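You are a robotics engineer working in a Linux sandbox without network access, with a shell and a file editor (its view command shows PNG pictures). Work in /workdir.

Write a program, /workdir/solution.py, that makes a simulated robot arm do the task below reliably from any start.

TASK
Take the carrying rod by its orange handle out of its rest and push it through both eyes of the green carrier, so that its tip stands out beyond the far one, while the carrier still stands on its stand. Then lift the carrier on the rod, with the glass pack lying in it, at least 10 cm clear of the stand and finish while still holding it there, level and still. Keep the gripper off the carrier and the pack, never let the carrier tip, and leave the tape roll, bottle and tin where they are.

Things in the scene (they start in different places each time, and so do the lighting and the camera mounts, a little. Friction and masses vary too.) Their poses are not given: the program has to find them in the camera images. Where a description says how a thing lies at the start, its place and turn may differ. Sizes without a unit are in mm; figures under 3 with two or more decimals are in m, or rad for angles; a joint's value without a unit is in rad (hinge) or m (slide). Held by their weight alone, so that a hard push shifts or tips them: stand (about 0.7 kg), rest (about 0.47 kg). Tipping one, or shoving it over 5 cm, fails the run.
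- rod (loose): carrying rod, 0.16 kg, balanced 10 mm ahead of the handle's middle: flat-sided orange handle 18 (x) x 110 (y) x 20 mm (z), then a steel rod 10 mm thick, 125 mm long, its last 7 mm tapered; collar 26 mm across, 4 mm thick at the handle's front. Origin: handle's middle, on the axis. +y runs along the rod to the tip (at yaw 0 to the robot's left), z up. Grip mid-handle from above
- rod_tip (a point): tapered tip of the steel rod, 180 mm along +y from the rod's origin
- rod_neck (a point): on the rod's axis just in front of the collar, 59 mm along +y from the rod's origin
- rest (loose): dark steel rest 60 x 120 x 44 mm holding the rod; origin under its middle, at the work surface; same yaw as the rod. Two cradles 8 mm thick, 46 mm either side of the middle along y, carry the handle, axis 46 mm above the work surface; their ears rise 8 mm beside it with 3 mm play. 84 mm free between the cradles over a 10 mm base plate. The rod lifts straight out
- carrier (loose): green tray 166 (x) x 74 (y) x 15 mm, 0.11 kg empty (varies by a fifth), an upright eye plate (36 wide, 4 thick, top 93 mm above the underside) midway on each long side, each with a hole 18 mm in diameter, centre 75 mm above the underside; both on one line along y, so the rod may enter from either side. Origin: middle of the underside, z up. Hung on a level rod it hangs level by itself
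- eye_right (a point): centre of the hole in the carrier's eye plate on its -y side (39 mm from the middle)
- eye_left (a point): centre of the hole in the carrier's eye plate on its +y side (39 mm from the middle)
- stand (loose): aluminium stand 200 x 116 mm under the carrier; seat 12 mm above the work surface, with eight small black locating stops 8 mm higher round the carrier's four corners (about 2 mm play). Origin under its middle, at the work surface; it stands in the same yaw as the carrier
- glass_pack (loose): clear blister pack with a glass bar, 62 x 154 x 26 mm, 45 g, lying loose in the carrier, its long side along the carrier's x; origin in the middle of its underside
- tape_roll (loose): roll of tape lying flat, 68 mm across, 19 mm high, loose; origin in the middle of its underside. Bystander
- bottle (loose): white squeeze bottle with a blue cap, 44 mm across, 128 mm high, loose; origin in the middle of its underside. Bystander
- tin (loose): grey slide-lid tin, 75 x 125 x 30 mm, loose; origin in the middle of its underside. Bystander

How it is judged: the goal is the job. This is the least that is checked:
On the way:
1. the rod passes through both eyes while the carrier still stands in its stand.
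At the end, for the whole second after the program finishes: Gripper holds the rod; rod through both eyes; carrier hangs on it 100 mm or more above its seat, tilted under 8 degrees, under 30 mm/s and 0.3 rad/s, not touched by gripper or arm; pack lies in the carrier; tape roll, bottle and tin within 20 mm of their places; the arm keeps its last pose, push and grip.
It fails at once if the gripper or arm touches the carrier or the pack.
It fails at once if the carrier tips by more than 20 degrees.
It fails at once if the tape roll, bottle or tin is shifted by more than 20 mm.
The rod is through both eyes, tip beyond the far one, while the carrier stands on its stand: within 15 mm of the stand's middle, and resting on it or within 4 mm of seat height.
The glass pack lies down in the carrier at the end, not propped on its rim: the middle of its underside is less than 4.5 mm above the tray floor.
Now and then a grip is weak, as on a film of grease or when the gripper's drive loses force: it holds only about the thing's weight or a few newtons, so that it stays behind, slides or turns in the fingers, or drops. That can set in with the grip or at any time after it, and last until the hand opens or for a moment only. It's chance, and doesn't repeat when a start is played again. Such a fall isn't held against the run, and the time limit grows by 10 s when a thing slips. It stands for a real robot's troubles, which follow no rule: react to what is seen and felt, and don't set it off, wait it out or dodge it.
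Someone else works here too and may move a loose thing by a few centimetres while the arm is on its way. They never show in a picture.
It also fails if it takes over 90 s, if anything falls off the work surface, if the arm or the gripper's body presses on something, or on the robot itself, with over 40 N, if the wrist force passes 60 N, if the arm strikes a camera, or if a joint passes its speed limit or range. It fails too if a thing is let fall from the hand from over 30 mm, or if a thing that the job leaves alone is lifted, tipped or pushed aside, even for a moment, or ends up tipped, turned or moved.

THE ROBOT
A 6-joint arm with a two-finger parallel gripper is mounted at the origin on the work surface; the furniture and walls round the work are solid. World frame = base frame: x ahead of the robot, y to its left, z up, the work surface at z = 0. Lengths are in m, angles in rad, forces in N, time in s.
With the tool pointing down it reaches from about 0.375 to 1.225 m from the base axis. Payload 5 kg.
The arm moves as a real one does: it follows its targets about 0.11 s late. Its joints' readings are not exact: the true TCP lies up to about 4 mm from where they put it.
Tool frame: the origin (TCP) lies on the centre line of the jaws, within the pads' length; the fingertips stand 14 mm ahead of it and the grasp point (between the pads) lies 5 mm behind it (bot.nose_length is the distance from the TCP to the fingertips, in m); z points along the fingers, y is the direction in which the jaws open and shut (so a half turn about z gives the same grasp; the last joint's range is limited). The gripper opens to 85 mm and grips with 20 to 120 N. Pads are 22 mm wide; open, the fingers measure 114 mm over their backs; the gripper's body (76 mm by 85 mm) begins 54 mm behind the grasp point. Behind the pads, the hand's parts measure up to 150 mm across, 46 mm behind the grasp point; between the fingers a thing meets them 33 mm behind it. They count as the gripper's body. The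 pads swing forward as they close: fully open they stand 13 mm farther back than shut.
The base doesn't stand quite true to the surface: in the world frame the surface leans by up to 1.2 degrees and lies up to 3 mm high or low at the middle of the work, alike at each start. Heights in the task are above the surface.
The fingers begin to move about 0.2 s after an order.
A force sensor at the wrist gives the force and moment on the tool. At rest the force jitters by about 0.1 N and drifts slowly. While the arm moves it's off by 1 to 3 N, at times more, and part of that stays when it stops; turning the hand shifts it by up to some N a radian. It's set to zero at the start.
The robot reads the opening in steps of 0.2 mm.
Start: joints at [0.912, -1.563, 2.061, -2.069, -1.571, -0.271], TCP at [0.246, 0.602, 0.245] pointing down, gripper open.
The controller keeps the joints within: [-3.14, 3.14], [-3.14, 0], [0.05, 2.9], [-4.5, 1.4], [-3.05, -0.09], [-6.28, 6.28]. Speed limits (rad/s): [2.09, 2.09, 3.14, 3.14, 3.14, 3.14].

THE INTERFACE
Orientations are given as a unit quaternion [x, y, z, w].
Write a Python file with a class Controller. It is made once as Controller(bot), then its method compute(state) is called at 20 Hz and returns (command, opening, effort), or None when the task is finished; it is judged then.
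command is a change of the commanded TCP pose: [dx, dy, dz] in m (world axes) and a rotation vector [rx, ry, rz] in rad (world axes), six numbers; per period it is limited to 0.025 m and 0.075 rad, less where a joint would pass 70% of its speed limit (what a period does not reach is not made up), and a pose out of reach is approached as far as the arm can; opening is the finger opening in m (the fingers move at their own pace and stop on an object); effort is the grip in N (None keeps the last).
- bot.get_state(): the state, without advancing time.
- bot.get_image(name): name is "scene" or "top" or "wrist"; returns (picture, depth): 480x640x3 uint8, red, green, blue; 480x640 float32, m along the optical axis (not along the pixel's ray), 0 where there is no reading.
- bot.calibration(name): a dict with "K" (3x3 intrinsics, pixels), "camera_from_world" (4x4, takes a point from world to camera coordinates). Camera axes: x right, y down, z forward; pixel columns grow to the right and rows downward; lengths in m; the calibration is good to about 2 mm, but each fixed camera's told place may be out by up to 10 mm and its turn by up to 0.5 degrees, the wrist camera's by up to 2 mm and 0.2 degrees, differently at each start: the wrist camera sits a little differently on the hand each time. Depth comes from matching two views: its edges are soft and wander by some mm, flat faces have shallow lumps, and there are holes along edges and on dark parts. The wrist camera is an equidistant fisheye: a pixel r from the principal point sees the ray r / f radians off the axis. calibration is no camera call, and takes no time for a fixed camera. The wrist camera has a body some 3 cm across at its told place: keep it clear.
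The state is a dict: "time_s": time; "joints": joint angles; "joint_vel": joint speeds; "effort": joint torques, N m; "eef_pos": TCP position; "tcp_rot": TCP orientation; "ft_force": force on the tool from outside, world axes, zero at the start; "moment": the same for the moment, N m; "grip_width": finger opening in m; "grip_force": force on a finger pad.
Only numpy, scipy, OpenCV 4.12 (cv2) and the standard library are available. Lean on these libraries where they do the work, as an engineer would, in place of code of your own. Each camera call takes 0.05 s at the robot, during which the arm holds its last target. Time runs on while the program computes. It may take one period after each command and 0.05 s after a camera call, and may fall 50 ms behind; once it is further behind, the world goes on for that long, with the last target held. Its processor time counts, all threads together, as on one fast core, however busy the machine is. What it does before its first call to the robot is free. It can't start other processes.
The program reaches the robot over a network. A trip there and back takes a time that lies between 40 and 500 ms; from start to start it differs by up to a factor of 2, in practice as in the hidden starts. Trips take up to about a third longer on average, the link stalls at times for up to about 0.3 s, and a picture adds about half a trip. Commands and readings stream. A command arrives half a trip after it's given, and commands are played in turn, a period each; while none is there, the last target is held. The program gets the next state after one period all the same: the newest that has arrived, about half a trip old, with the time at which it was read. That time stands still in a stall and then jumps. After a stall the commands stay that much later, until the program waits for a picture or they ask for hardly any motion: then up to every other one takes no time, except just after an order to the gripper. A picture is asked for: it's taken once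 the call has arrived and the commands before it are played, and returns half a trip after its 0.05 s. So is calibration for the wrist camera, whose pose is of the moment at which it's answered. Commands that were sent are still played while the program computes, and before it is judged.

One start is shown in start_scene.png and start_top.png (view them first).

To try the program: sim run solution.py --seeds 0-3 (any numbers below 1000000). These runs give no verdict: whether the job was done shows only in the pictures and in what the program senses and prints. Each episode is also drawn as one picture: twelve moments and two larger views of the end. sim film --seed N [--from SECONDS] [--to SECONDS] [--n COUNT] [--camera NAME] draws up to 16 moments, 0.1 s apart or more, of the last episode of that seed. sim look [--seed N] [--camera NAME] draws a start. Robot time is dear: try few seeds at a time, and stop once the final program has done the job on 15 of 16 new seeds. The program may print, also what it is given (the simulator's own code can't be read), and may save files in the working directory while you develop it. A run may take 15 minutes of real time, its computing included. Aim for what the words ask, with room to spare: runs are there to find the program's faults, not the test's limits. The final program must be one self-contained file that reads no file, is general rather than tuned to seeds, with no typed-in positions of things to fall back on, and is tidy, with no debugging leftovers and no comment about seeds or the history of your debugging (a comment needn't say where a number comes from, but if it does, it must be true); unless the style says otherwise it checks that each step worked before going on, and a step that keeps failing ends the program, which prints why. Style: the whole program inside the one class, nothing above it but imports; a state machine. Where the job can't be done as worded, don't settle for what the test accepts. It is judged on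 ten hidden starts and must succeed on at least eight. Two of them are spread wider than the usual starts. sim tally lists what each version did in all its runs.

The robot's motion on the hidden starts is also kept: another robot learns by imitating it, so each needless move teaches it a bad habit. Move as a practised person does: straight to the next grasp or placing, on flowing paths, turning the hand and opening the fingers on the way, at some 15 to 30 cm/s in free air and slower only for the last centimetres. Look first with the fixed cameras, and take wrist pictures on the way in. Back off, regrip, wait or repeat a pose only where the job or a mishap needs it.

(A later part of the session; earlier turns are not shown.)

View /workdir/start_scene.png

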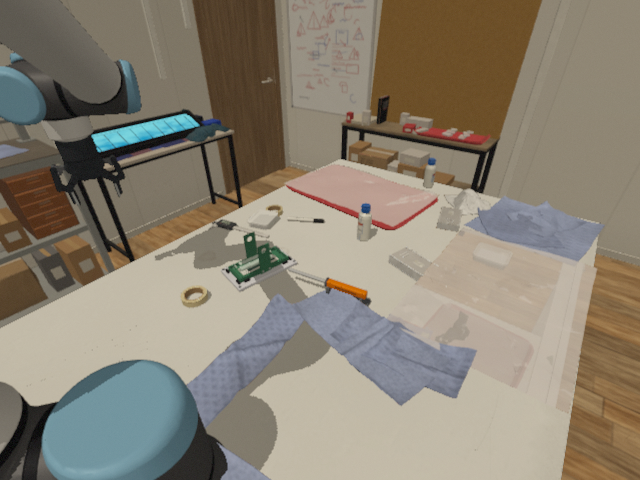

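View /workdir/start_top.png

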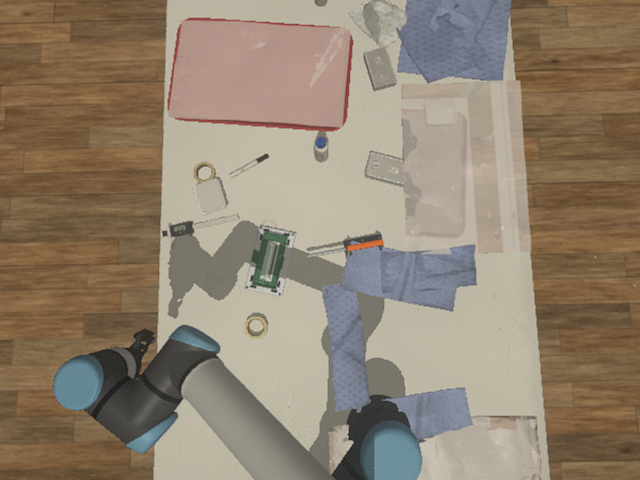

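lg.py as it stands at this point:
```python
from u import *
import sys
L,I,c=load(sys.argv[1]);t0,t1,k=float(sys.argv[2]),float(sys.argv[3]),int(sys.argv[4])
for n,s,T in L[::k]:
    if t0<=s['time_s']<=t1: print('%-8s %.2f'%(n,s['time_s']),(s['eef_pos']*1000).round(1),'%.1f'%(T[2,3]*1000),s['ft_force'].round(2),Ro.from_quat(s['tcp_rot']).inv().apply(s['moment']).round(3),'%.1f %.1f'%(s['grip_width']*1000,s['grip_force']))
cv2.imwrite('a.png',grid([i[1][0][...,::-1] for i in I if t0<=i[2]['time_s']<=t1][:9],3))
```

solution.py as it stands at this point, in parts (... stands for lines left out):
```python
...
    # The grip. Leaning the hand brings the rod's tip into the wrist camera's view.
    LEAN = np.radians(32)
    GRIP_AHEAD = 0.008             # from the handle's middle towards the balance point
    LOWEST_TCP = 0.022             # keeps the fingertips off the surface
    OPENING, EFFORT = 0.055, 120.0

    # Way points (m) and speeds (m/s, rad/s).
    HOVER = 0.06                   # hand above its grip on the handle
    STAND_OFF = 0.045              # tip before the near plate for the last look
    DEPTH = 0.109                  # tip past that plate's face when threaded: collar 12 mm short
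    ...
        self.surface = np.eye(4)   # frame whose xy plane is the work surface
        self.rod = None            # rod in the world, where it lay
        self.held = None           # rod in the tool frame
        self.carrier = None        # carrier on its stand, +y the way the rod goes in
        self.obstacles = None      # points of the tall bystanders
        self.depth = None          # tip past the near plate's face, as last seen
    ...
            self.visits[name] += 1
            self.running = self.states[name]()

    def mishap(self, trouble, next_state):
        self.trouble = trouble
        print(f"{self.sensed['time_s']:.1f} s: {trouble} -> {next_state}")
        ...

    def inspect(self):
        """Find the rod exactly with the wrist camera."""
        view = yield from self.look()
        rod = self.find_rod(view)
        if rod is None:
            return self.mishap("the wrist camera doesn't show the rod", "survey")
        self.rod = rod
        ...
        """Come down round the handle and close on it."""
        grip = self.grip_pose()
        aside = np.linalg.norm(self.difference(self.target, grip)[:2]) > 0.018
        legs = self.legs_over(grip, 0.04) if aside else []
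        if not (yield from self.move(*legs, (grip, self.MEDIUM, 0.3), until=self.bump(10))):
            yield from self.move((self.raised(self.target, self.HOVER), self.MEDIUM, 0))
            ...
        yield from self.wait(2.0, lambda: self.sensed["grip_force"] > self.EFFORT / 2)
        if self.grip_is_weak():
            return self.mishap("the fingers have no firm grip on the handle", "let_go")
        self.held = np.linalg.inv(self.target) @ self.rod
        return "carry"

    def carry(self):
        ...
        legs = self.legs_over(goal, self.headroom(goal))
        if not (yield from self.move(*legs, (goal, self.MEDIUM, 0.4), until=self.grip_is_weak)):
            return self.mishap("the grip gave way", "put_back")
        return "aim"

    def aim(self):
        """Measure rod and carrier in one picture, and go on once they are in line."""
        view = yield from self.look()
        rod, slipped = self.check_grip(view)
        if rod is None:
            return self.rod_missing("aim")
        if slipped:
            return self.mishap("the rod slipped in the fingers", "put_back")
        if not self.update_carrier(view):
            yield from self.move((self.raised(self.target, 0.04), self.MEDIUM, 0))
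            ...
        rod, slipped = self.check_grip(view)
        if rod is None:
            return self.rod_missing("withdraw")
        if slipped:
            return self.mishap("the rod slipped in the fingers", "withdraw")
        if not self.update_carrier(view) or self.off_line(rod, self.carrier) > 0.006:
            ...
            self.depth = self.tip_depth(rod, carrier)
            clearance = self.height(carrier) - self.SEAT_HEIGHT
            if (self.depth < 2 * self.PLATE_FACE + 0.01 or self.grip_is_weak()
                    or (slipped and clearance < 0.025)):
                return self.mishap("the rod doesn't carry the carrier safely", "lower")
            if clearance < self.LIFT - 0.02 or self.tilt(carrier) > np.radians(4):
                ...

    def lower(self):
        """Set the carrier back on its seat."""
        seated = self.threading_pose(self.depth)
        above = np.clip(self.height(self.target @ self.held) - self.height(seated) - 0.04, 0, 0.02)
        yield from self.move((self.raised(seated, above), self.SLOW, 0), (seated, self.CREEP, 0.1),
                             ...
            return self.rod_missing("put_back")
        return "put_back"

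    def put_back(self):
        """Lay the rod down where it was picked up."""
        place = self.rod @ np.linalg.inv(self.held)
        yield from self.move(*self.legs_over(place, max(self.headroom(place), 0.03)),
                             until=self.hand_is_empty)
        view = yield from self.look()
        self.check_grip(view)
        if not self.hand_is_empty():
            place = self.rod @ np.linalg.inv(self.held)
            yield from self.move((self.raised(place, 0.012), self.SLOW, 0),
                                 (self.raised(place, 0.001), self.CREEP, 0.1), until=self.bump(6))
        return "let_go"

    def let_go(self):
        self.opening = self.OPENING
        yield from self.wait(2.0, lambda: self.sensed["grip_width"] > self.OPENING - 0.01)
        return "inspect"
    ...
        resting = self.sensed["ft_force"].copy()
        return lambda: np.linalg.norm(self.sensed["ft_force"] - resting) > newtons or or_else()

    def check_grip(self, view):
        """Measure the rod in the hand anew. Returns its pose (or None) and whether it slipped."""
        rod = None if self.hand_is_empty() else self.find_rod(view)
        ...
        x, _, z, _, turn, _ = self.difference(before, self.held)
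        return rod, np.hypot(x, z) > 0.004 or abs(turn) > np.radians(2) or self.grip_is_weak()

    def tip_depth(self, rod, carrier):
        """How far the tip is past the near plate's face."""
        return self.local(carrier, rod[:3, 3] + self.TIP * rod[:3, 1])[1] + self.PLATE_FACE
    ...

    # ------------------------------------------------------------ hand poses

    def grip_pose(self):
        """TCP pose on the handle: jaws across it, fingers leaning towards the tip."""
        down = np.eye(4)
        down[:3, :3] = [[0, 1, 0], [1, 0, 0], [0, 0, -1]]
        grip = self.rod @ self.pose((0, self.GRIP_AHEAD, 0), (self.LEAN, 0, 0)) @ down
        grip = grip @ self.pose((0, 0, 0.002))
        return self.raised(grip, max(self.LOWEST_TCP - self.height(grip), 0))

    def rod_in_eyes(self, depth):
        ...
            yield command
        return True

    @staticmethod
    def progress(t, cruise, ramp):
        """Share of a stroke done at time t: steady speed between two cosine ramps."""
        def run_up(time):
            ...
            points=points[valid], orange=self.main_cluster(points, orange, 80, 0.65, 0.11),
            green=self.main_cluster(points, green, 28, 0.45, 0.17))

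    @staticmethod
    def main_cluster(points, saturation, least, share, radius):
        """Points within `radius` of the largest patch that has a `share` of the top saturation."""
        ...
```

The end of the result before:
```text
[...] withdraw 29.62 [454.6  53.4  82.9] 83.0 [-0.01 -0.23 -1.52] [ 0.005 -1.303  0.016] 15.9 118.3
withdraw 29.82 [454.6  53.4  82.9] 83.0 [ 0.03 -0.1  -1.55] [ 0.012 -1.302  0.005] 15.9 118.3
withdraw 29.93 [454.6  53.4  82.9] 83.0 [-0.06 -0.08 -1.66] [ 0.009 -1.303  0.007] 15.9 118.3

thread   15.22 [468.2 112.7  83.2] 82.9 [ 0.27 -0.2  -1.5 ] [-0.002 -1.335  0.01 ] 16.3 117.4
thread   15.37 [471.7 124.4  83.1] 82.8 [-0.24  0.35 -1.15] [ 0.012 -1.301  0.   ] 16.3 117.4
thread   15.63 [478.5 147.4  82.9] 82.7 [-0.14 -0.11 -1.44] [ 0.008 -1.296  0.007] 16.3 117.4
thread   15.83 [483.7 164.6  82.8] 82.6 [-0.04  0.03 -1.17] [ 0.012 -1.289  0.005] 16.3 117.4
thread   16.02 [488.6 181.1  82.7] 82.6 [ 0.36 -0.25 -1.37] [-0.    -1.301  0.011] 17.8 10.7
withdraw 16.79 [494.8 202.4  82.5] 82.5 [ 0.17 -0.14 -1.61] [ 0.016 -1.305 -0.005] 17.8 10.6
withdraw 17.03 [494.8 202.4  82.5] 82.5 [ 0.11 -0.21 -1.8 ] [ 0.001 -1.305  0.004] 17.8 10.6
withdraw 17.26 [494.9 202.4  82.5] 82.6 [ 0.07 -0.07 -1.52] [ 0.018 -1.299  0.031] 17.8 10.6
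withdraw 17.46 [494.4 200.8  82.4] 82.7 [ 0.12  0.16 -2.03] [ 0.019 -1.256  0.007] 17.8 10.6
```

```bash
cd /workdir; python3 - <<'E'
s=open('solution.py').read()
def between(a,b,new):
    global s
    i=s.index(a);j=s.index(b,i);s=s[:i]+new+s[j:]
def rep(a,b):
    global s
    assert a in s,a
    s=s.replace(a,b)
between('    def check_grip','    def tip_depth','''    def look_at_grip(self):
        """Measure the rod in the hand anew. Returns the view and the rod's pose, or None.

        After a slip it looks twice: a rod that has come to rest well between
        the pads can stay there. Otherwise the grip is marked as spoilt.
        """
        for shift_limit, turn_limit in ((0.004, 0.035), (0.0015, 0.01)):
            view = yield from self.look()
            rod = None if self.hand_is_empty() else self.find_rod(view)
            if rod is None:
                return view, None
            before, self.held = self.held, np.linalg.inv(view.tcp) @ rod
            if self.grip_is_weak():
                break
            # Closing centres the rod between the pads; only motion along them is a slip.
            x, _, z, _, turn, _ = self.difference(before, self.held)
            if np.hypot(x, z) < shift_limit and abs(turn) < turn_limit:
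                return view, rod
            self.report("the rod slipped in the fingers")
            off = self.difference(self.hand_on_handle(), np.linalg.inv(self.held))
            if np.linalg.norm(off[:3]) > 0.014 or np.linalg.norm(off[3:]) > np.radians(12):
                break
        self.grip_spoilt = True
        return view, rod

''')
rep('''        view = yield from self.look()
        rod, slipped = self.check_grip(view)
''','''        view, rod = yield from self.look_at_grip()
''')
rep('''            view = yield from self.look()
            rod, slipped = self.check_grip(view)
''','''            view, rod = yield from self.look_at_grip()
''')
rep('''        if slipped:
            return self.mishap("the rod slipped in the fingers"''','''        if self.grip_spoilt:
            return self.mishap("the grip gave way"''')
rep('(slipped and clearance','(self.grip_spoilt and clearance')
rep('''        view = yield from self.look()
        if self.check_grip(view)[0] is None:
''','''        view, rod = yield from self.look_at_grip()
        if rod is None:
''')
rep('''        view, rod = yield from self.look_at_grip()
        if rod is None:
            return self.rod_missing("put_back")
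        return "put_back"
''','''        return "aim"
''')
between('    def put_back','    def let_go','''    def put_back(self):
        """Lay the rod down where it was picked up, unless it has hardly left that place."""
        place = self.rod @ np.linalg.inv(self.held)
        away = self.difference(place, self.target)[:3]
        if np.linalg.norm(away) < 0.012:
            return "let_go"
        if np.linalg.norm(away[:2]) > 0.003:
            yield from self.move(*self.legs_over(place, max(self.headroom(place), 0.03)),
                                 until=self.hand_is_empty)
        yield from self.look_at_grip()
        if not self.hand_is_empty():
            yield from self.set_down(self.raised(self.rod @ np.linalg.inv(self.held), 0.001))
        return "let_go"

''')
between('        seated = self.threading_pose(self.depth)','        view, rod','''        yield from self.set_down(self.threading_pose(self.depth))
''')
rep('''    @staticmethod
    def progress''','''    def set_down(self, goal):
        """Come down on the goal, creeping the last stretch and stopping at a bump."""
        above = np.clip(self.height(self.target) - self.height(goal), 0, 0.016)
        yield from self.move((self.raised(goal, above), self.SLOW, 0), (goal, self.CREEP, 0.1),
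                             until=self.bump(8, or_else=self.hand_is_empty))

    @staticmethod
    def progress''')
between('    def mishap','    # ----','''    def report(self, trouble):
        self.trouble = trouble
        print(f"{self.sensed['time_s']:.1f} s: {trouble}")

    def mishap(self, trouble, next_state):
        self.report(trouble)
        return next_state

''')
between('    def grip_pose','        return self.raised(grip, max','''    def hand_on_handle(self):
        """TCP in the rod's frame: jaws across the handle, fingers leaning towards the tip."""
        down = self.pose(turn=np.pi * np.sqrt([0.5, 0.5, 0]))
        leaning = self.pose((0, self.GRIP_AHEAD, 0), (self.LEAN, 0, 0)) @ down
        return leaning @ self.pose((0, 0, self.GRIP_DEPTH))

    def grip_pose(self):
        grip = self.rod @ self.hand_on_handle()
''')
rep('''    LOWEST_TCP''' + ''' = 0.022 ''','''    GRIP_DEPTH = 0.007             # TCP past the rod's axis: the handle lies mid-pad
    LOWEST_TCP = 0.022 ''')
rep('''        self.held = np.linalg.inv(self.target) @ self.rod
''','''        self.held, self.grip_spoilt = np.linalg.inv(self.target) @ self.rod, False
''')
rep('''        self.carrier = None  ''','''        self.grip_spoilt = False   # the rod must be laid down and gripped anew
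        self.carrier = None  ''')
rep('HOVER = 0.06 ','HOVER = 0.065').__class__
rep('self.legs_over(grip, 0.04)','self.legs_over(grip, 0.045)')
open('solution.py','w').write(s)
E
cat > mk.sh <<'E'
mk(){ cat solution.py wrap.txt inj.txt > $1; echo "WHEN,TICK,DUR,WIDTH,STALE=$2" >> $1; }
E
. ./mk.sh; mk devA.py "'lift',0,999,.0179,0"; mk devB.py "'lift',24,3,.0182,0"
sim run devA.py --seeds 16 > logA;  sim run devB.py --seeds 22 > logB; cat logA logB
```

```text
seed 16: ran (34.47 s)
  peaks (forces smoothed over 0.04 s; joint_speed as a share of its limit): {'wrist_N': 5.85, 'joint_speed': 0.35}
  printed:
    id 8739676658
        rod ([709.7, 68.4, 43.8, 49.2, 1.2, 0.0], 'tcp in rod', [97.8, 699.8, 195.8, -71.4, 0.6, -0.4]) lag 0.0
    0.28 == approach
    3.71 == inspect
        rod ([716.8, 76.2, 46.3, 48.3, -0.0, 0.0], 'tcp in rod', [-11.1, 11.0, 57.3, 1.0, 33.7, -0.2]) lag 0.0
        car ([605.9, 300.1, 12.0, -6.1, 0.0, 0.0], 'rod in car', [134.1, -210.9, 34.3, 54.4, -0.0, 0.0]) 4134
    4.57 == grasp
    6.18 == carry
    8.17 == aim
        rod ([578.3, 35.2, 86.0, -6.2, 0.1, -0.0], 'tcp in rod', [-0.7, 11.9, -5.8, 0.0, 32.0, 0.1]) lag 0.1
        car ([604.3, 298.9, 12.0, -6.1, 0.0, 0.0], 'rod in car', [2.3, -265.0, 74.0, -0.0, 0.1, 0.0]) 4774
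    8.82 == thread
        rod ([591.9, 187.9, 87.7, -6.2, 0.1, -0.0], 'tcp in rod', [-0.5, 11.5, -5.8, 0.1, 32.0, 0.0]) lag 0.1
        car ([603.6, 298.8, 12.0, -6.0, 0.0, 0.0], 'rod in car', [0.1, -111.5, 75.7, -0.2, 0.1, 0.0]) 12518
    11.70 == lift
    INJECT 11.1167
    12.2 s: the grip doesn't bear the carrier's weight
    12.16 == hold
        rod ([591.8, 187.6, 98.8, -5.9, -3.9, 0.0], 'tcp in rod', [-0.7, 12.3, -5.3, 0.0, 35.8, 0.0]) lag 0.2
        car ([603.2, 296.1, 13.8, -5.8, -2.1, 0.0], 'rod in car', [-0.3, -112.1, 81.1, -0.1, -1.8, 0.0]) 12092
    12.8 s: the rod doesn't carry the carrier safely
    12.81 == lower
        rod ([591.9, 187.3, 87.0, -5.9, -1.5, 0.0], 'tcp in rod', [-0.8, 12.4, -5.0, -0.1, 37.3, 0.1]) lag 0.1
        car ([603.2, 296.5, 12.0, -6.1, 0.0, 0.0], 'rod in car', [0.4, -109.9, 75.0, 0.2, -1.5, 0.0]) 12135
    14.32 == withdraw
    16.35 == aim
        rod ([576.8, 51.5, 86.4, -6.2, -0.1, 0.0], 'tcp in rod', [-0.7, 13.0, -5.0, -0.0, 37.4, 0.2]) lag 0.1
    17.1 s: the grip gave way
    17.10 == put_back
        rod ([716.6, 76.5, 142.4, 48.3, -0.0, 0.0], 'tcp in rod', [-0.7, 12.9, -4.9, -0.0, 37.4, 0.2]) lag 0.1
    21.96 == let_go
    22.68 == inspect
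        rod ([716.8, 76.2, 46.2, 48.4, 0.0, 0.0], 'tcp in rod', [-0.7, 12.9, -4.0, -0.1, 37.3, 0.2]) lag 0.0
        car ([605.7, 297.5, 12.0, -6.2, 0.0, 0.0], 'rod in car', [134.5, -207.9, 34.2, 54.6, 0.0, 0.0]) 4375
    23.30 == grasp
    24.50 == carry
    26.50 == aim
        rod ([577.6, 33.2, 86.1, -6.3, 0.1, 0.0], 'tcp in rod', [-0.8, 11.4, -5.8, -0.0, 32.0, 0.1]) lag 0.1
        car ([603.5, 297.0, 12.0, -5.9, 0.0, 0.0], 'rod in car', [1.4, -265.1, 74.1, -0.4, 0.1, 0.0]) 4569
    27.08 == thread
        rod ([591.8, 186.0, 87.7, -5.8, 0.0, 0.0], 'tcp in rod', [-0.8, 10.9, -5.7, -0.0, 32.1, 0.0]) lag 0.1
        car ([603.0, 296.7, 12.0, -6.0, 0.0, 0.0], 'rod in car', [0.5, -111.3, 75.7, 0.2, 0.0, 0.0]) 12270
    29.91 == lift
    31.87 == hold
        rod ([591.0, 186.2, 222.0, -6.1, -0.1, -0.0], 'tcp in rod', [-0.7, 10.8, -5.7, 0.0, 32.2, 0.1]) lag 0.3
        car ([603.6, 296.0, 142.8, -6.1, -0.4, -0.5], 'rod in car', [-0.1, -111.2, 78.4, -0.0, 0.3, 0.5]) 11837
        rod ([591.3, 186.2, 222.2, -6.0, -0.1, 0.0], 'tcp in rod', [-0.9, 10.7, -5.8, -0.1, 32.2, 0.1]) lag 0.3
        car ([603.6, 296.1, 142.9, -6.1, -0.4, -0.4], 'rod in car', [0.0, -111.1, 78.5, 0.1, 0.2, 0.4]) 11693
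    33.03 == done
    Done: the carrier hangs on the rod, level and still.
seed 16 drawn, picture: /workdir/pics/film_46_16.png
1 run
seed 22: ran (33.3 s, 0.42 s of it while the program computed)
  peaks (forces smoothed over 0.04 s; joint_speed as a share of its limit): {'wrist_N': 7.28, 'joint_speed': 0.4}
  printed:
    id 8780147835
        rod ([508.3, -145.2, 45.4, 3.9, 0.4, 0.0], 'tcp in rod', [-209.2, 761.6, 196.1, -26.2, 0.1, 0.4]) lag 0.0
    0.32 == approach
    4.02 == inspect
        rod ([515.3, -140.4, 46.2, 5.9, -0.0, 0.0], 'tcp in rod', [-6.2, 6.8, 57.4, -2.2, 32.8, 0.6]) lag 0.0
        car ([574.9, 130.5, 12.0, 6.4, 0.0, 0.0], 'rod in car', [-89.5, -262.5, 34.2, -0.5, -0.0, -0.0]) 5389
    5.51 == grasp
    7.38 == carry
    8.65 == aim
        rod ([605.7, -133.8, 87.2, 6.5, 0.1, 0.0], 'tcp in rod', [-1.2, 11.9, -5.9, -0.0, 31.9, -0.0]) lag 0.1
        car ([575.2, 130.4, 12.0, 6.3, 0.0, 0.0], 'rod in car', [1.5, -266.0, 75.2, 0.2, 0.1, -0.0]) 4776
    9.47 == thread
        rod ([587.4, 19.0, 88.0, 6.3, -0.0, -0.0], 'tcp in rod', [-1.3, 12.0, -5.9, -0.1, 31.9, -0.1]) lag 0.1
        car ([574.9, 130.1, 12.0, 6.3, 0.0, 0.0], 'rod in car', [0.2, -111.8, 76.0, 0.0, -0.0, -0.0]) 18218
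    12.53 == lift
    INJECT 13.7333
    14.3 s: the grip doesn't bear the carrier's weight
    14.33 == hold
    15.1 s: the rod slipped out of the fingers
    15.13 == let_go
    16.07 == inspect
        rod ([586.7, -4.6, 33.6, 3.2, 26.9, -0.0], 'tcp in rod', [-0.1, 113.6, 145.9, 2.6, 5.1, 1.3]) lag 0.0
        car None 6089
        car None 6089
        car None 6089
        car ([579.7, 147.5, 26.3, 1.0, 18.9, 0.1], 'rod in car', [4.2, -141.7, 56.1, 2.0, 8.0, 0.6]) 6089
        car ([579.7, 147.5, 26.3, 1.0, 18.9, 0.1], 'rod in car', [4.2, -141.7, 56.1, 2.0, 8.0, 0.6]) 6089
        car ([579.7, 147.5, 26.3, 1.0, 18.8, 0.1], 'rod in car', [4.2, -141.7, 56.1, 2.0, 8.0, 0.6]) 6089
    16.84 == grasp
    20.32 == carry
    22.56 == aim
        rod ([605.3, -133.9, 86.7, 6.4, -0.1, 0.0], 'tcp in rod', [-1.2, 11.6, -6.9, -0.2, 32.1, 0.1]) lag 0.2
        car None 15718
        car None 15718
        car None 15718
        car ([593.0, -33.9, 9.3, 6.5, -0.3, 1.3], 'rod in car', [-0.7, -101.2, 76.8, -0.0, 0.3, -1.3]) 15718
    23.60 == thread
        rod ([607.1, -144.5, 84.9, 6.5, -0.4, 0.0], 'tcp in rod', [-1.4, 11.6, -6.9, -1.0, 32.1, 1.6]) lag 0.2
        car None 16116
        car None 16116
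        car None 16116
        car ([593.8, -37.3, 7.7, 3.5, 0.2, 2.1], 'rod in car', [3.8, -107.5, 77.8, 2.9, -0.7, -2.1]) 16116
    24.80 == lift
    26.1 s: the grip doesn't bear the carrier's weight
    26.05 == hold
        rod ([603.1, -144.8, 108.8, 3.6, 0.2, 0.0], 'tcp in rod', [-1.7, 11.6, -6.8, -2.4, 32.1, 4.1]) lag 0.2
        car ([595.9, -37.4, 30.3, 2.2, -0.0, 0.3], 'rod in car', [2.7, -107.6, 78.5, 1.5, 0.2, -0.3]) 17818
    26.9 s: the carrier hangs low or tilted
    26.91 == level
    28.58 == hold
        rod ([602.9, -144.8, 217.4, 3.4, 0.2, 0.0], 'tcp in rod', [-1.8, 11.5, -6.8, -3.6, 31.9, 6.6]) lag 0.2
        car ([596.2, -37.5, 138.9, 2.2, -0.1, 0.3], 'rod in car', [2.0, -107.6, 78.4, 1.2, 0.3, -0.3]) 17364
    29.4 s: the pack is not seen lying in the carrier
    29.36 == hold
        rod ([603.0, -144.8, 217.5, 3.4, 0.2, -0.0], 'tcp in rod', [-1.9, 11.5, -6.8, -3.6, 32.0, 6.6]) lag 0.2
        car ([596.2, -37.5, 139.0, 2.2, -0.1, 0.3], 'rod in car', [2.3, -107.6, 78.4, 1.2, 0.2, -0.3]) 17357
    30.2 s: the pack is not seen lying in the carrier
    30.23 == hold
        rod ([603.0, -144.8, 217.5, 3.5, 0.2, 0.0], 'tcp in rod', [-1.9, 11.5, -6.8, -3.7, 32.0, 6.6]) lag 0.2
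        car ([596.5, -37.5, 139.0, 2.1, -0.1, 0.4], 'rod in car', [2.0, -107.6, 78.4, 1.3, 0.2, -0.4]) 17214
    31.1 s: the pack is not seen lying in the carrier
    31.06 == hold
        rod ([602.9, -144.8, 217.4, 3.4, 0.2, 0.0], 'tcp in rod', [-1.8, 11.5, -6.7, -3.6, 31.9, 6.6]) lag 0.2
        car ([596.2, -37.5, 139.0, 2.3, -0.1, 0.3], 'rod in car', [2.0, -107.6, 78.4, 1.0, 0.3, -0.3]) 17321
    31.8 s: the pack is not seen lying in the carrier
    31.76 == hold
    Giving up: the pack is not seen lying in the carrier.
seed 22 drawn, picture: /workdir/pics/film_47_22.png
1 run
```

View /workdir/pics/film_47_22.png

```bash
cd /workdir; python3 lg.py 8780147835 13.9 30 1000; sed -n 1,440p solution.py
```

View /workdir/a.png

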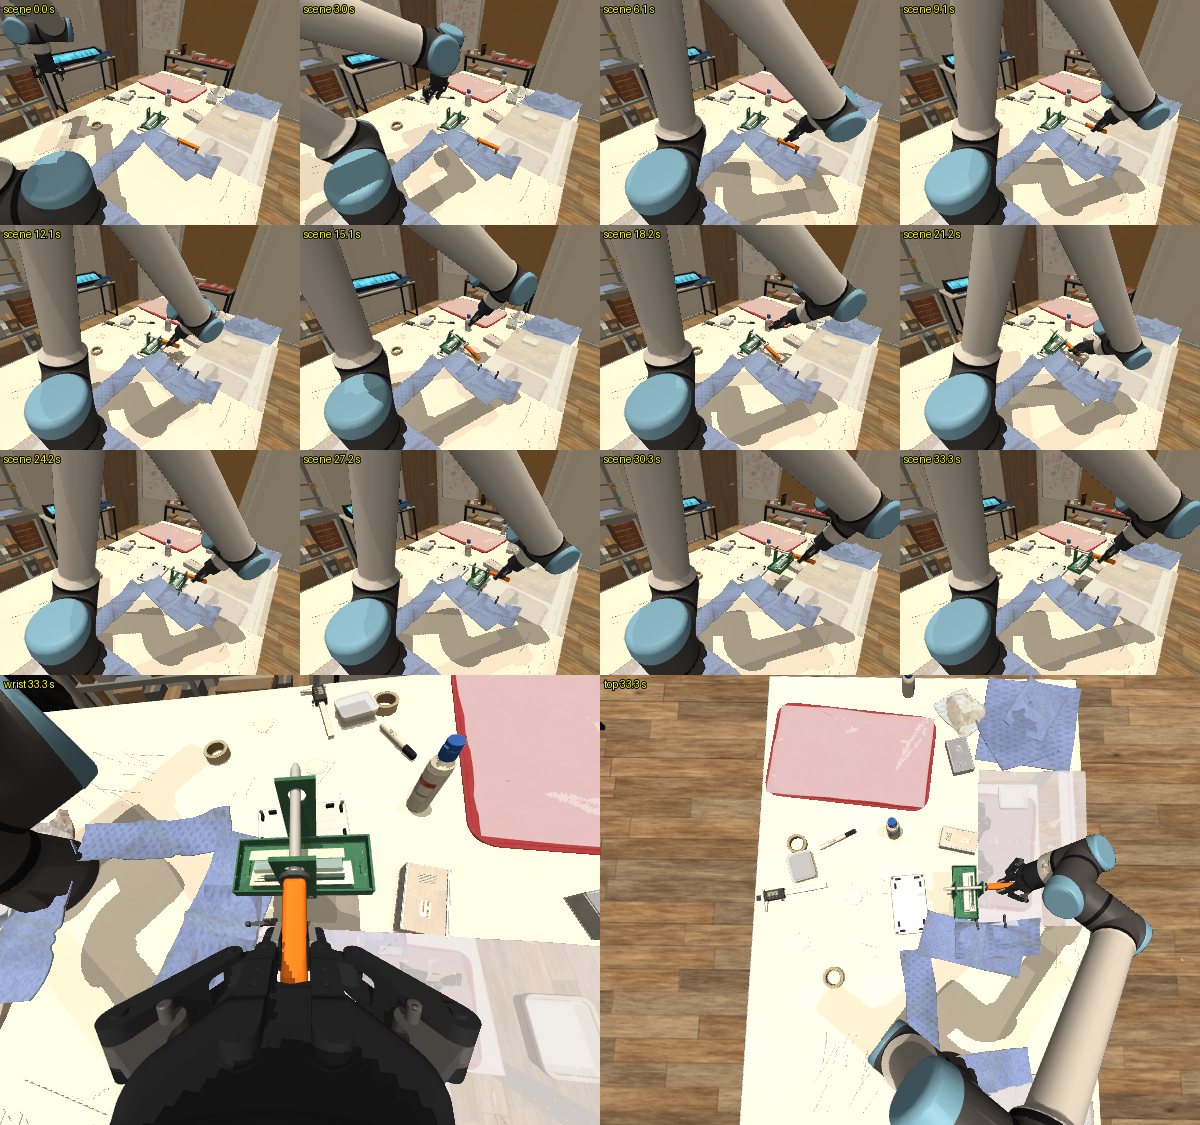

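```text
from types import SimpleNamespace

import cv2
import numpy as np
from scipy.optimize import least_squares
from scipy.spatial import cKDTree
from scipy.spatial.transform import Rotation


class Controller:
    """Threads the rod through the carrier's eyes and lifts the carrier on it.

    A state machine. Each state is a generator that yields one command per
    period, checks its own result and returns the name of the next state:

        survey > approach > inspect > grasp > carry > aim > thread > lift > hold > done

    After a slip, lower > withdraw > put_back > let_go undo as much as a new grip needs.
    Poses are 4x4 matrices, found by fitting the things' shapes to depth points.
    """

    PERIOD = 0.05
    MAX_VISITS = 6                 # of one state, before the program gives up

    # Sizes of the things (m).
    HANDLE_FRONT, NECK, TIP = 0.055, 0.059, 0.180
    REST_HEIGHT = 0.046
    SEAT_HEIGHT, EYE_HEIGHT, PLATE_FACE = 0.012, 0.075, 0.041

    # The grip. Leaning the hand brings the rod's tip into the wrist camera's view.
    LEAN = np.radians(32)
    GRIP_AHEAD = 0.008             # from the handle's middle towards the balance point
    GRIP_DEPTH = 0.007             # TCP past the rod's axis: the handle lies mid-pad
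    LOWEST_TCP = 0.022             # keeps the fingertips off the surface
    OPENING, EFFORT = 0.055, 120.0

    # Way points (m) and speeds (m/s, rad/s).
    HOVER = 0.065                  # hand above its grip on the handle
    STAND_OFF = 0.045              # tip before the near plate for the last look
    DEPTH = 0.109                  # tip past that plate's face when threaded: collar 12 mm short
    TRIAL_LIFT, LIFT = 0.022, 0.135
    FAST, MEDIUM, SLOW, CREEP, TURN = 0.27, 0.16, 0.09, 0.025, 0.8

    def __init__(self, bot):
        self.bot = bot
        self.states = {state.__name__: state for state in (
            self.survey, self.approach, self.inspect, self.grasp, self.carry, self.aim,
            self.thread, self.lift, self.hold, self.level, self.lower, self.withdraw,
            self.put_back, self.let_go, self.step_aside)}
        self.visits = dict.fromkeys(self.states, 0)
        self.running = self.survey()
        self.trouble = ""          # what last went wrong
        self.sensed = None         # newest robot state
        self.home = None           # TCP pose at the start
        self.target = None         # commanded TCP pose
        self.opening = self.OPENING
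        self.cameras = {}          # name: (pixel rays, pose in the world or on the hand)
        self.surface = np.eye(4)   # frame whose xy plane is the work surface
        self.rod = None            # rod in the world, where it lay
        self.held = None           # rod in the tool frame
        self.grip_spoilt = False   # the rod must be laid down and gripped anew
        self.carrier = None        # carrier on its stand, +y the way the rod goes in
        self.obstacles = None      # points of the tall bystanders
        self.depth = None          # tip past the near plate's face, as last seen

    def compute(self, state):
        self.sensed = state
        if self.target is None:
            self.home = self.target = self.tcp_pose(state)
        while self.running is not None:
            try:
                return next(self.running), self.opening, self.EFFORT
            except StopIteration as finished:
                self.enter(finished.value)
        return None

    def enter(self, name):
        self.running = None
        if name == "done":
            print("Done: the carrier hangs on the rod, level and still.")
        elif self.visits[name] >= self.MAX_VISITS:
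            print(f"Giving up: {self.trouble}.")
        else:
            self.visits[name] += 1
            self.running = self.states[name]()

    def report(self, trouble):
        self.trouble = trouble
        print(f"{self.sensed['time_s']:.1f} s: {trouble}")

    def mishap(self, trouble, next_state):
        self.report(trouble)
        return next_state

    # ---------------------------------------------------------------- states

    def survey(self):
        """Find the rod and the carrier roughly with a fixed camera."""
        for camera in ("top", "scene"):
            view = self.picture(camera)
            rod, carrier = self.find_rod(view), self.spot_carrier(view)
            if rod is not None and carrier is not None:
                # Heights above the surface are truer than the camera's told place.
                onto_surface = self.surface @ np.linalg.inv(view.surface)
                self.rod, self.carrier = onto_surface @ rod, onto_surface @ carrier
                if self.local(self.carrier, self.rod[:3, 3])[1] > 0:
                    self.carrier = self.carrier @ self.pose(turn=(0, 0, np.pi))
                self.note_obstacles(view, carrier, rod)
                return "approach"
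        yield from self.wait(0.3)
        return self.mishap("the fixed cameras don't show both rod and carrier", "step_aside")

    def approach(self):
        """Fly to just above the handle, turning the hand and setting the fingers on the way."""
        hover = self.raised(self.grip_pose(), self.HOVER)
        yield from self.move(*self.legs_over(hover, 0), (hover, self.MEDIUM, 1.0))
        return "inspect"

    def inspect(self):
        """Find the rod exactly with the wrist camera."""
        view = yield from self.look()
        rod = self.find_rod(view)
        if rod is None:
            return self.mishap("the wrist camera doesn't show the rod", "survey")
        self.rod = rod
        self.update_carrier(view)
        return "grasp"

    def grasp(self):
        """Come down round the handle and close on it."""
        grip = self.grip_pose()
        aside = np.linalg.norm(self.difference(self.target, grip)[:2]) > 0.018
        legs = self.legs_over(grip, 0.045) if aside else []
        if not (yield from self.move(*legs, (grip, self.MEDIUM, 0.3), until=self.bump(10))):
            yield from self.move((self.raised(self.target, self.HOVER), self.MEDIUM, 0))
            return self.mishap("the fingers met something on the way down", "inspect")
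        self.opening = 0.0
        yield from self.wait(2.0, lambda: self.sensed["grip_force"] > self.EFFORT / 2)
        if self.grip_is_weak():
            return self.mishap("the fingers have no firm grip on the handle", "let_go")
        self.held, self.grip_spoilt = np.linalg.inv(self.target) @ self.rod, False
        return "carry"

    def carry(self):
        """Lift the rod straight out and bring it onto the eyes' line."""
        goal = self.threading_pose(-self.STAND_OFF)
        legs = self.legs_over(goal, self.headroom(goal))
        if not (yield from self.move(*legs, (goal, self.MEDIUM, 0.4), until=self.grip_is_weak)):
            return self.mishap("the grip gave way", "put_back")
        return "aim"

    def aim(self):
        """Measure rod and carrier in one picture, and go on once they are in line."""
        view, rod = yield from self.look_at_grip()
        if rod is None:
            return self.rod_missing("aim")
        if self.grip_spoilt:
            return self.mishap("the grip gave way", "put_back")
        if not self.update_carrier(view):
            yield from self.move((self.raised(self.target, 0.04), self.MEDIUM, 0))
            return self.mishap("the wrist camera doesn't show the carrier", "aim")
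        if self.off_line(rod, self.carrier) > 0.008 or self.tip_depth(rod, self.carrier) < -0.06:
            yield from self.move((self.threading_pose(-self.STAND_OFF / 2), self.MEDIUM, 0))
            return self.mishap("the carrier is not where it was seen", "aim")
        self.depth = self.tip_depth(rod, self.carrier)
        return "thread"

    def thread(self):
        """Push the rod through both eyes, and see that it is through."""
        yield from self.move((self.threading_pose(self.depth), self.SLOW, 0),
                             (self.threading_pose(self.DEPTH), self.SLOW, 0.2),
                             until=self.bump(5, or_else=self.grip_is_weak))
        view, rod = yield from self.look_at_grip()
        if rod is None:
            return self.rod_missing("withdraw")
        if self.grip_spoilt:
            return self.mishap("the grip gave way", "withdraw")
        if not self.update_carrier(view) or self.off_line(rod, self.carrier) > 0.006:
            return self.mishap("the rod missed an eye", "withdraw")
        self.depth = self.tip_depth(rod, self.carrier)
        if self.depth < self.DEPTH - 0.008:
            return self.mishap("the rod stopped short", "thread")
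        return "lift"

    def lift(self):
        """Ease the carrier out of its stops, and go on up while its weight is felt."""
        start = self.threading_pose(self.depth)
        bare, floor = self.pitching_moment(), self.height(start)
        unloaded = []

        def load_lost():
            risen = self.height(self.tcp_pose(self.sensed)) - floor > 0.008
            unloaded.append(risen and self.pitching_moment() - bare < 0.17)
            return unloaded[-2:] == [True, True] or self.grip_is_weak()

        if not (yield from self.move((self.raised(start, 0.002), self.CREEP, 0),
                                     (self.raised(start, self.TRIAL_LIFT), self.CREEP, 0.2),
                                     (self.raised(start, self.LIFT), self.MEDIUM, 0.25),
                                     until=load_lost)):
            return self.mishap("the grip doesn't bear the carrier's weight", "hold")
        return "hold"

    def hold(self):
        """See in two pictures running that the carrier hangs high, level and still."""
        before = None
        for _ in range(12):
            view, rod = yield from self.look_at_grip()
            if rod is None:
                return self.rod_missing("hold")
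            carrier = self.find_carrier(view, rod @ np.linalg.inv(self.rod_in_eyes(self.depth)))
            if carrier is None or self.off_line(rod, carrier) > 0.009:
                return self.mishap("the carrier is not seen on the rod",
                                   "withdraw" if self.update_carrier(view) else "hold")
            self.depth = self.tip_depth(rod, carrier)
            clearance = self.height(carrier) - self.SEAT_HEIGHT
            if (self.depth < 2 * self.PLATE_FACE + 0.01 or self.grip_is_weak()
                    or (self.grip_spoilt and clearance < 0.025)):
                return self.mishap("the rod doesn't carry the carrier safely", "lower")
            if clearance < self.LIFT - 0.02 or self.tilt(carrier) > np.radians(4):
                return self.mishap("the carrier hangs low or tilted", "level")
            if not self.pack_lies_in(view, carrier):
                return self.mishap("the pack is not seen lying in the carrier", "hold")
            if before is not None:
                change = self.difference(before, carrier)
                if np.linalg.norm(change[:3]) < 0.0015 and np.linalg.norm(change[3:]) < 0.012:
                    return "done"
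            before = carrier
        return self.mishap("the carrier keeps swinging", "hold")

    # ------------------------------------------------------- recovery states

    def level(self):
        """Bring the loaded rod level and to its full height."""
        goal = self.raised(self.threading_pose(self.depth), self.LIFT)
        yield from self.move((goal, self.SLOW, 0), until=self.hand_is_empty)
        return "hold"

    def lower(self):
        """Set the carrier back on its seat."""
        yield from self.set_down(self.threading_pose(self.depth))
        view, rod = yield from self.look_at_grip()
        if rod is None:
            return self.rod_missing("withdraw")
        self.update_carrier(view)
        return "withdraw"

    def withdraw(self):
        """Draw the rod back until its tip is clear of the carrier."""
        rod = self.target @ self.held
        depth = self.tip_depth(rod, self.carrier)
        in_eyes = self.off_line(rod, self.carrier) < 0.015
        start = self.threading_pose(depth) if in_eyes else self.target
        clear = self.pose(-max(depth + 0.025, 0) * self.carrier[:3, 1]) @ start
        yield from self.move((start, self.SLOW, 0), (clear, self.SLOW, 0.1), until=self.hand_is_empty)
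        return "aim"

    def put_back(self):
        """Lay the rod down where it was picked up, unless it has hardly left that place."""
        place = self.rod @ np.linalg.inv(self.held)
        away = self.difference(place, self.target)[:3]
        if np.linalg.norm(away) < 0.012:
            return "let_go"
        if np.linalg.norm(away[:2]) > 0.003:
            yield from self.move(*self.legs_over(place, max(self.headroom(place), 0.03)),
                                 until=self.hand_is_empty)
        yield from self.look_at_grip()
        if not self.hand_is_empty():
            yield from self.set_down(self.raised(self.rod @ np.linalg.inv(self.held), 0.001))
        return "let_go"

    def let_go(self):
        self.opening = self.OPENING
        yield from self.wait(2.0, lambda: self.sensed["grip_width"] > self.OPENING - 0.01)
        return "inspect"

    def step_aside(self):
        """Take the arm out of the fixed cameras' view."""
        yield from self.move(*self.legs_over(self.home, 0))
        return "survey"

    def rod_missing(self, if_still_felt):
        if self.hand_is_empty():
            return self.mishap("the rod slipped out of the fingers", "let_go")
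        return self.mishap("the wrist camera doesn't show the rod in the hand", if_still_felt)

    # ---------------------------------------------------------------- checks

    def hand_is_empty(self):
        return self.sensed["grip_width"] < 0.008

    def grip_is_weak(self):
        on_handle = 0.013 < self.sensed["grip_width"] < 0.023
        return not on_handle or self.sensed["grip_force"] < self.EFFORT / 2

    def pitching_moment(self):
        """Moment about the jaws' axis, positive where it turns the rod's tip down."""
        return -self.sensed["moment"] @ self.target[:3, 1]

    def bump(self, newtons, or_else=lambda: False):
        """A test that comes true when the wrist force has changed by `newtons` from now."""
        resting = self.sensed["ft_force"].copy()
        return lambda: np.linalg.norm(self.sensed["ft_force"] - resting) > newtons or or_else()

    def look_at_grip(self):
        """Measure the rod in the hand anew. Returns the view and the rod's pose, or None.

        After a slip it looks twice: a rod that has come to rest well between
        the pads can stay there. Otherwise the grip is marked as spoilt.
        """
        for shift_limit, turn_limit in ((0.004, 0.035), (0.0015, 0.01)):
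            view = yield from self.look()
            rod = None if self.hand_is_empty() else self.find_rod(view)
            if rod is None:
                return view, None
            before, self.held = self.held, np.linalg.inv(view.tcp) @ rod
            if self.grip_is_weak():
                break
            # Closing centres the rod between the pads; only motion along them is a slip.
            x, _, z, _, turn, _ = self.difference(before, self.held)
            if np.hypot(x, z) < shift_limit and abs(turn) < turn_limit:
                return view, rod
            self.report("the rod slipped in the fingers")
            off = self.difference(self.hand_on_handle(), np.linalg.inv(self.held))
            if np.linalg.norm(off[:3]) > 0.014 or np.linalg.norm(off[3:]) > np.radians(12):
                break
        self.grip_spoilt = True
        return view, rod

    def tip_depth(self, rod, carrier):
        """How far the tip is past the near plate's face."""
        return self.local(carrier, rod[:3, 3] + self.TIP * rod[:3, 1])[1] + self.PLATE_FACE

    def off_line(self, rod, carrier):
        """The larger of the two eyes' distances from the rod's axis."""
        eyes = np.array([(carrier @ (0, y, self.EYE_HEIGHT, 1))[:3] for y in (-0.039, 0.039)])
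        x, _, z = self.local(rod, eyes).T
        return np.hypot(x, z).max()

    def pack_lies_in(self, view, carrier):
        """Whether something fills the tray, no higher than a pack that lies flat."""
        x, y, z = self.local(carrier, view.points).T
        inside = (np.abs(x) < 0.075) & (np.abs(y) < 0.03) & (z > 0.008) & (z < 0.055)
        return inside.sum() > 300 and np.percentile(z[inside], 95) < 0.033

    # ------------------------------------------------------------ hand poses

    def hand_on_handle(self):
        """TCP in the rod's frame: jaws across the handle, fingers leaning towards the tip."""
        down = self.pose(turn=np.pi * np.sqrt([0.5, 0.5, 0]))
        leaning = self.pose((0, self.GRIP_AHEAD, 0), (self.LEAN, 0, 0)) @ down
        return leaning @ self.pose((0, 0, self.GRIP_DEPTH))

    def grip_pose(self):
        grip = self.rod @ self.hand_on_handle()
        return self.raised(grip, max(self.LOWEST_TCP - self.height(grip), 0))

    def rod_in_eyes(self, depth):
        """Rod in the carrier's frame: on the eyes' line, its tip `depth` past the near plate's face."""
        return self.pose((0, depth - self.PLATE_FACE - self.TIP, self.EYE_HEIGHT))

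    def threading_pose(self, depth):
        return self.carrier @ self.rod_in_eyes(depth) @ np.linalg.inv(self.held)

    def legs_over(self, goal, clearance):
        """Legs that rise, if need be, and cross to at least `clearance` above the goal."""
        rise = self.height(goal) + clearance - self.height(self.target)
        return [(self.raised(self.target, max(rise, 0)), self.MEDIUM, 0),
                (self.raised(goal, clearance + max(-rise, 0)), self.FAST, 0.3)]

    def headroom(self, goal):
        """How far above the goal to cross so that rod and hand miss bystanders and eye plates."""
        plates = [(self.carrier @ (x, y, 0.093, 1))[:3] for x in (-0.018, 0.018) for y in (-0.04, 0.04)]
        obstacles = np.vstack([self.obstacles, plates])
        rod = self.target @ self.held
        step = self.difference(rod, goal @ self.held)
        swept = np.array([
            rod[:3, 3] + share * step[:3] + np.outer(
                np.linspace(-0.06, self.TIP, 13), Rotation.from_rotvec(share * step[3:]).apply(rod[:3, 1]))
            for share in np.linspace(0, 1, 25)])[..., :2]
        in_way = ((cKDTree(swept.reshape(-1, 2)).query(obstacles[:, :2])[0] < 0.025)
                  | (cKDTree(swept[:, :4].reshape(-1, 2)).query(obstacles[:, :2])[0] < 0.075))
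        if not in_way.any():
            return 0.0
        return max(obstacles[in_way, 2].max() + 0.035 - goal[2, 3], 0.0)

    # ---------------------------------------------------------------- motion

    def move(self, *legs, until=None):
        """Flow through legs of (pose, speed, seconds of overlap with the leg before).

        Returns False if `until` came true on the way.
        """
        start = previous = self.target
        strokes, begin, end = [], 0.0, 0.0
        for goal, speed, overlap in legs:
            step = self.difference(previous, goal)
            length, angle = np.linalg.norm(step[:3]), np.linalg.norm(step[3:])
            ramp = np.clip(np.sqrt(max(length, 0.2 * angle) / 0.4), 0.1, 0.45)
            cruise = max(length / speed, angle / self.TURN, ramp)
            begin = max(end - overlap, begin)
            end = max(end, begin + cruise + ramp)
            strokes.append((step, begin, cruise, ramp))
            previous = goal
        for tick in range(1, int(np.ceil(end / self.PERIOD)) + 1):
            if until is not None and until():
                return False
            pose = start.copy()
            for step, begin, cruise, ramp in strokes:
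                part = step * self.progress(tick * self.PERIOD - begin, cruise, ramp)
                pose[:3, 3] += part[:3]
                pose[:3, :3] = Rotation.from_rotvec(part[3:]).as_matrix() @ pose[:3, :3]
            command, self.target = self.difference(self.target, pose), pose
            yield command
        return True

    def set_down(self, goal):
        """Come down on the goal, creeping the last stretch and stopping at a bump."""
        above = np.clip(self.height(self.target) - self.height(goal), 0, 0.016)
        yield from self.move((self.raised(goal, above), self.SLOW, 0), (goal, self.CREEP, 0.1),
                             until=self.bump(8, or_else=self.hand_is_empty))

    @staticmethod
    def progress(t, cruise, ramp):
        """Share of a stroke done at time t: steady speed between two cosine ramps."""
        def run_up(time):
            inside = min(max(time, 0.0), ramp)
            return (inside - ramp / np.pi * np.sin(np.pi * inside / ramp)) / 2 + max(time - ramp, 0)
        return (run_up(t) - run_up(t - cruise)) / cruise

    def wait(self, seconds, until=None):
        for _ in range(round(seconds / self.PERIOD)):
            if until is not None and until():
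                return
            yield np.zeros(6)

    # ------------------------------------------------------------ perception

    def look(self):
        """Wrist picture, once the arm has caught up with its target."""
        yield from self.wait(0.15)
```

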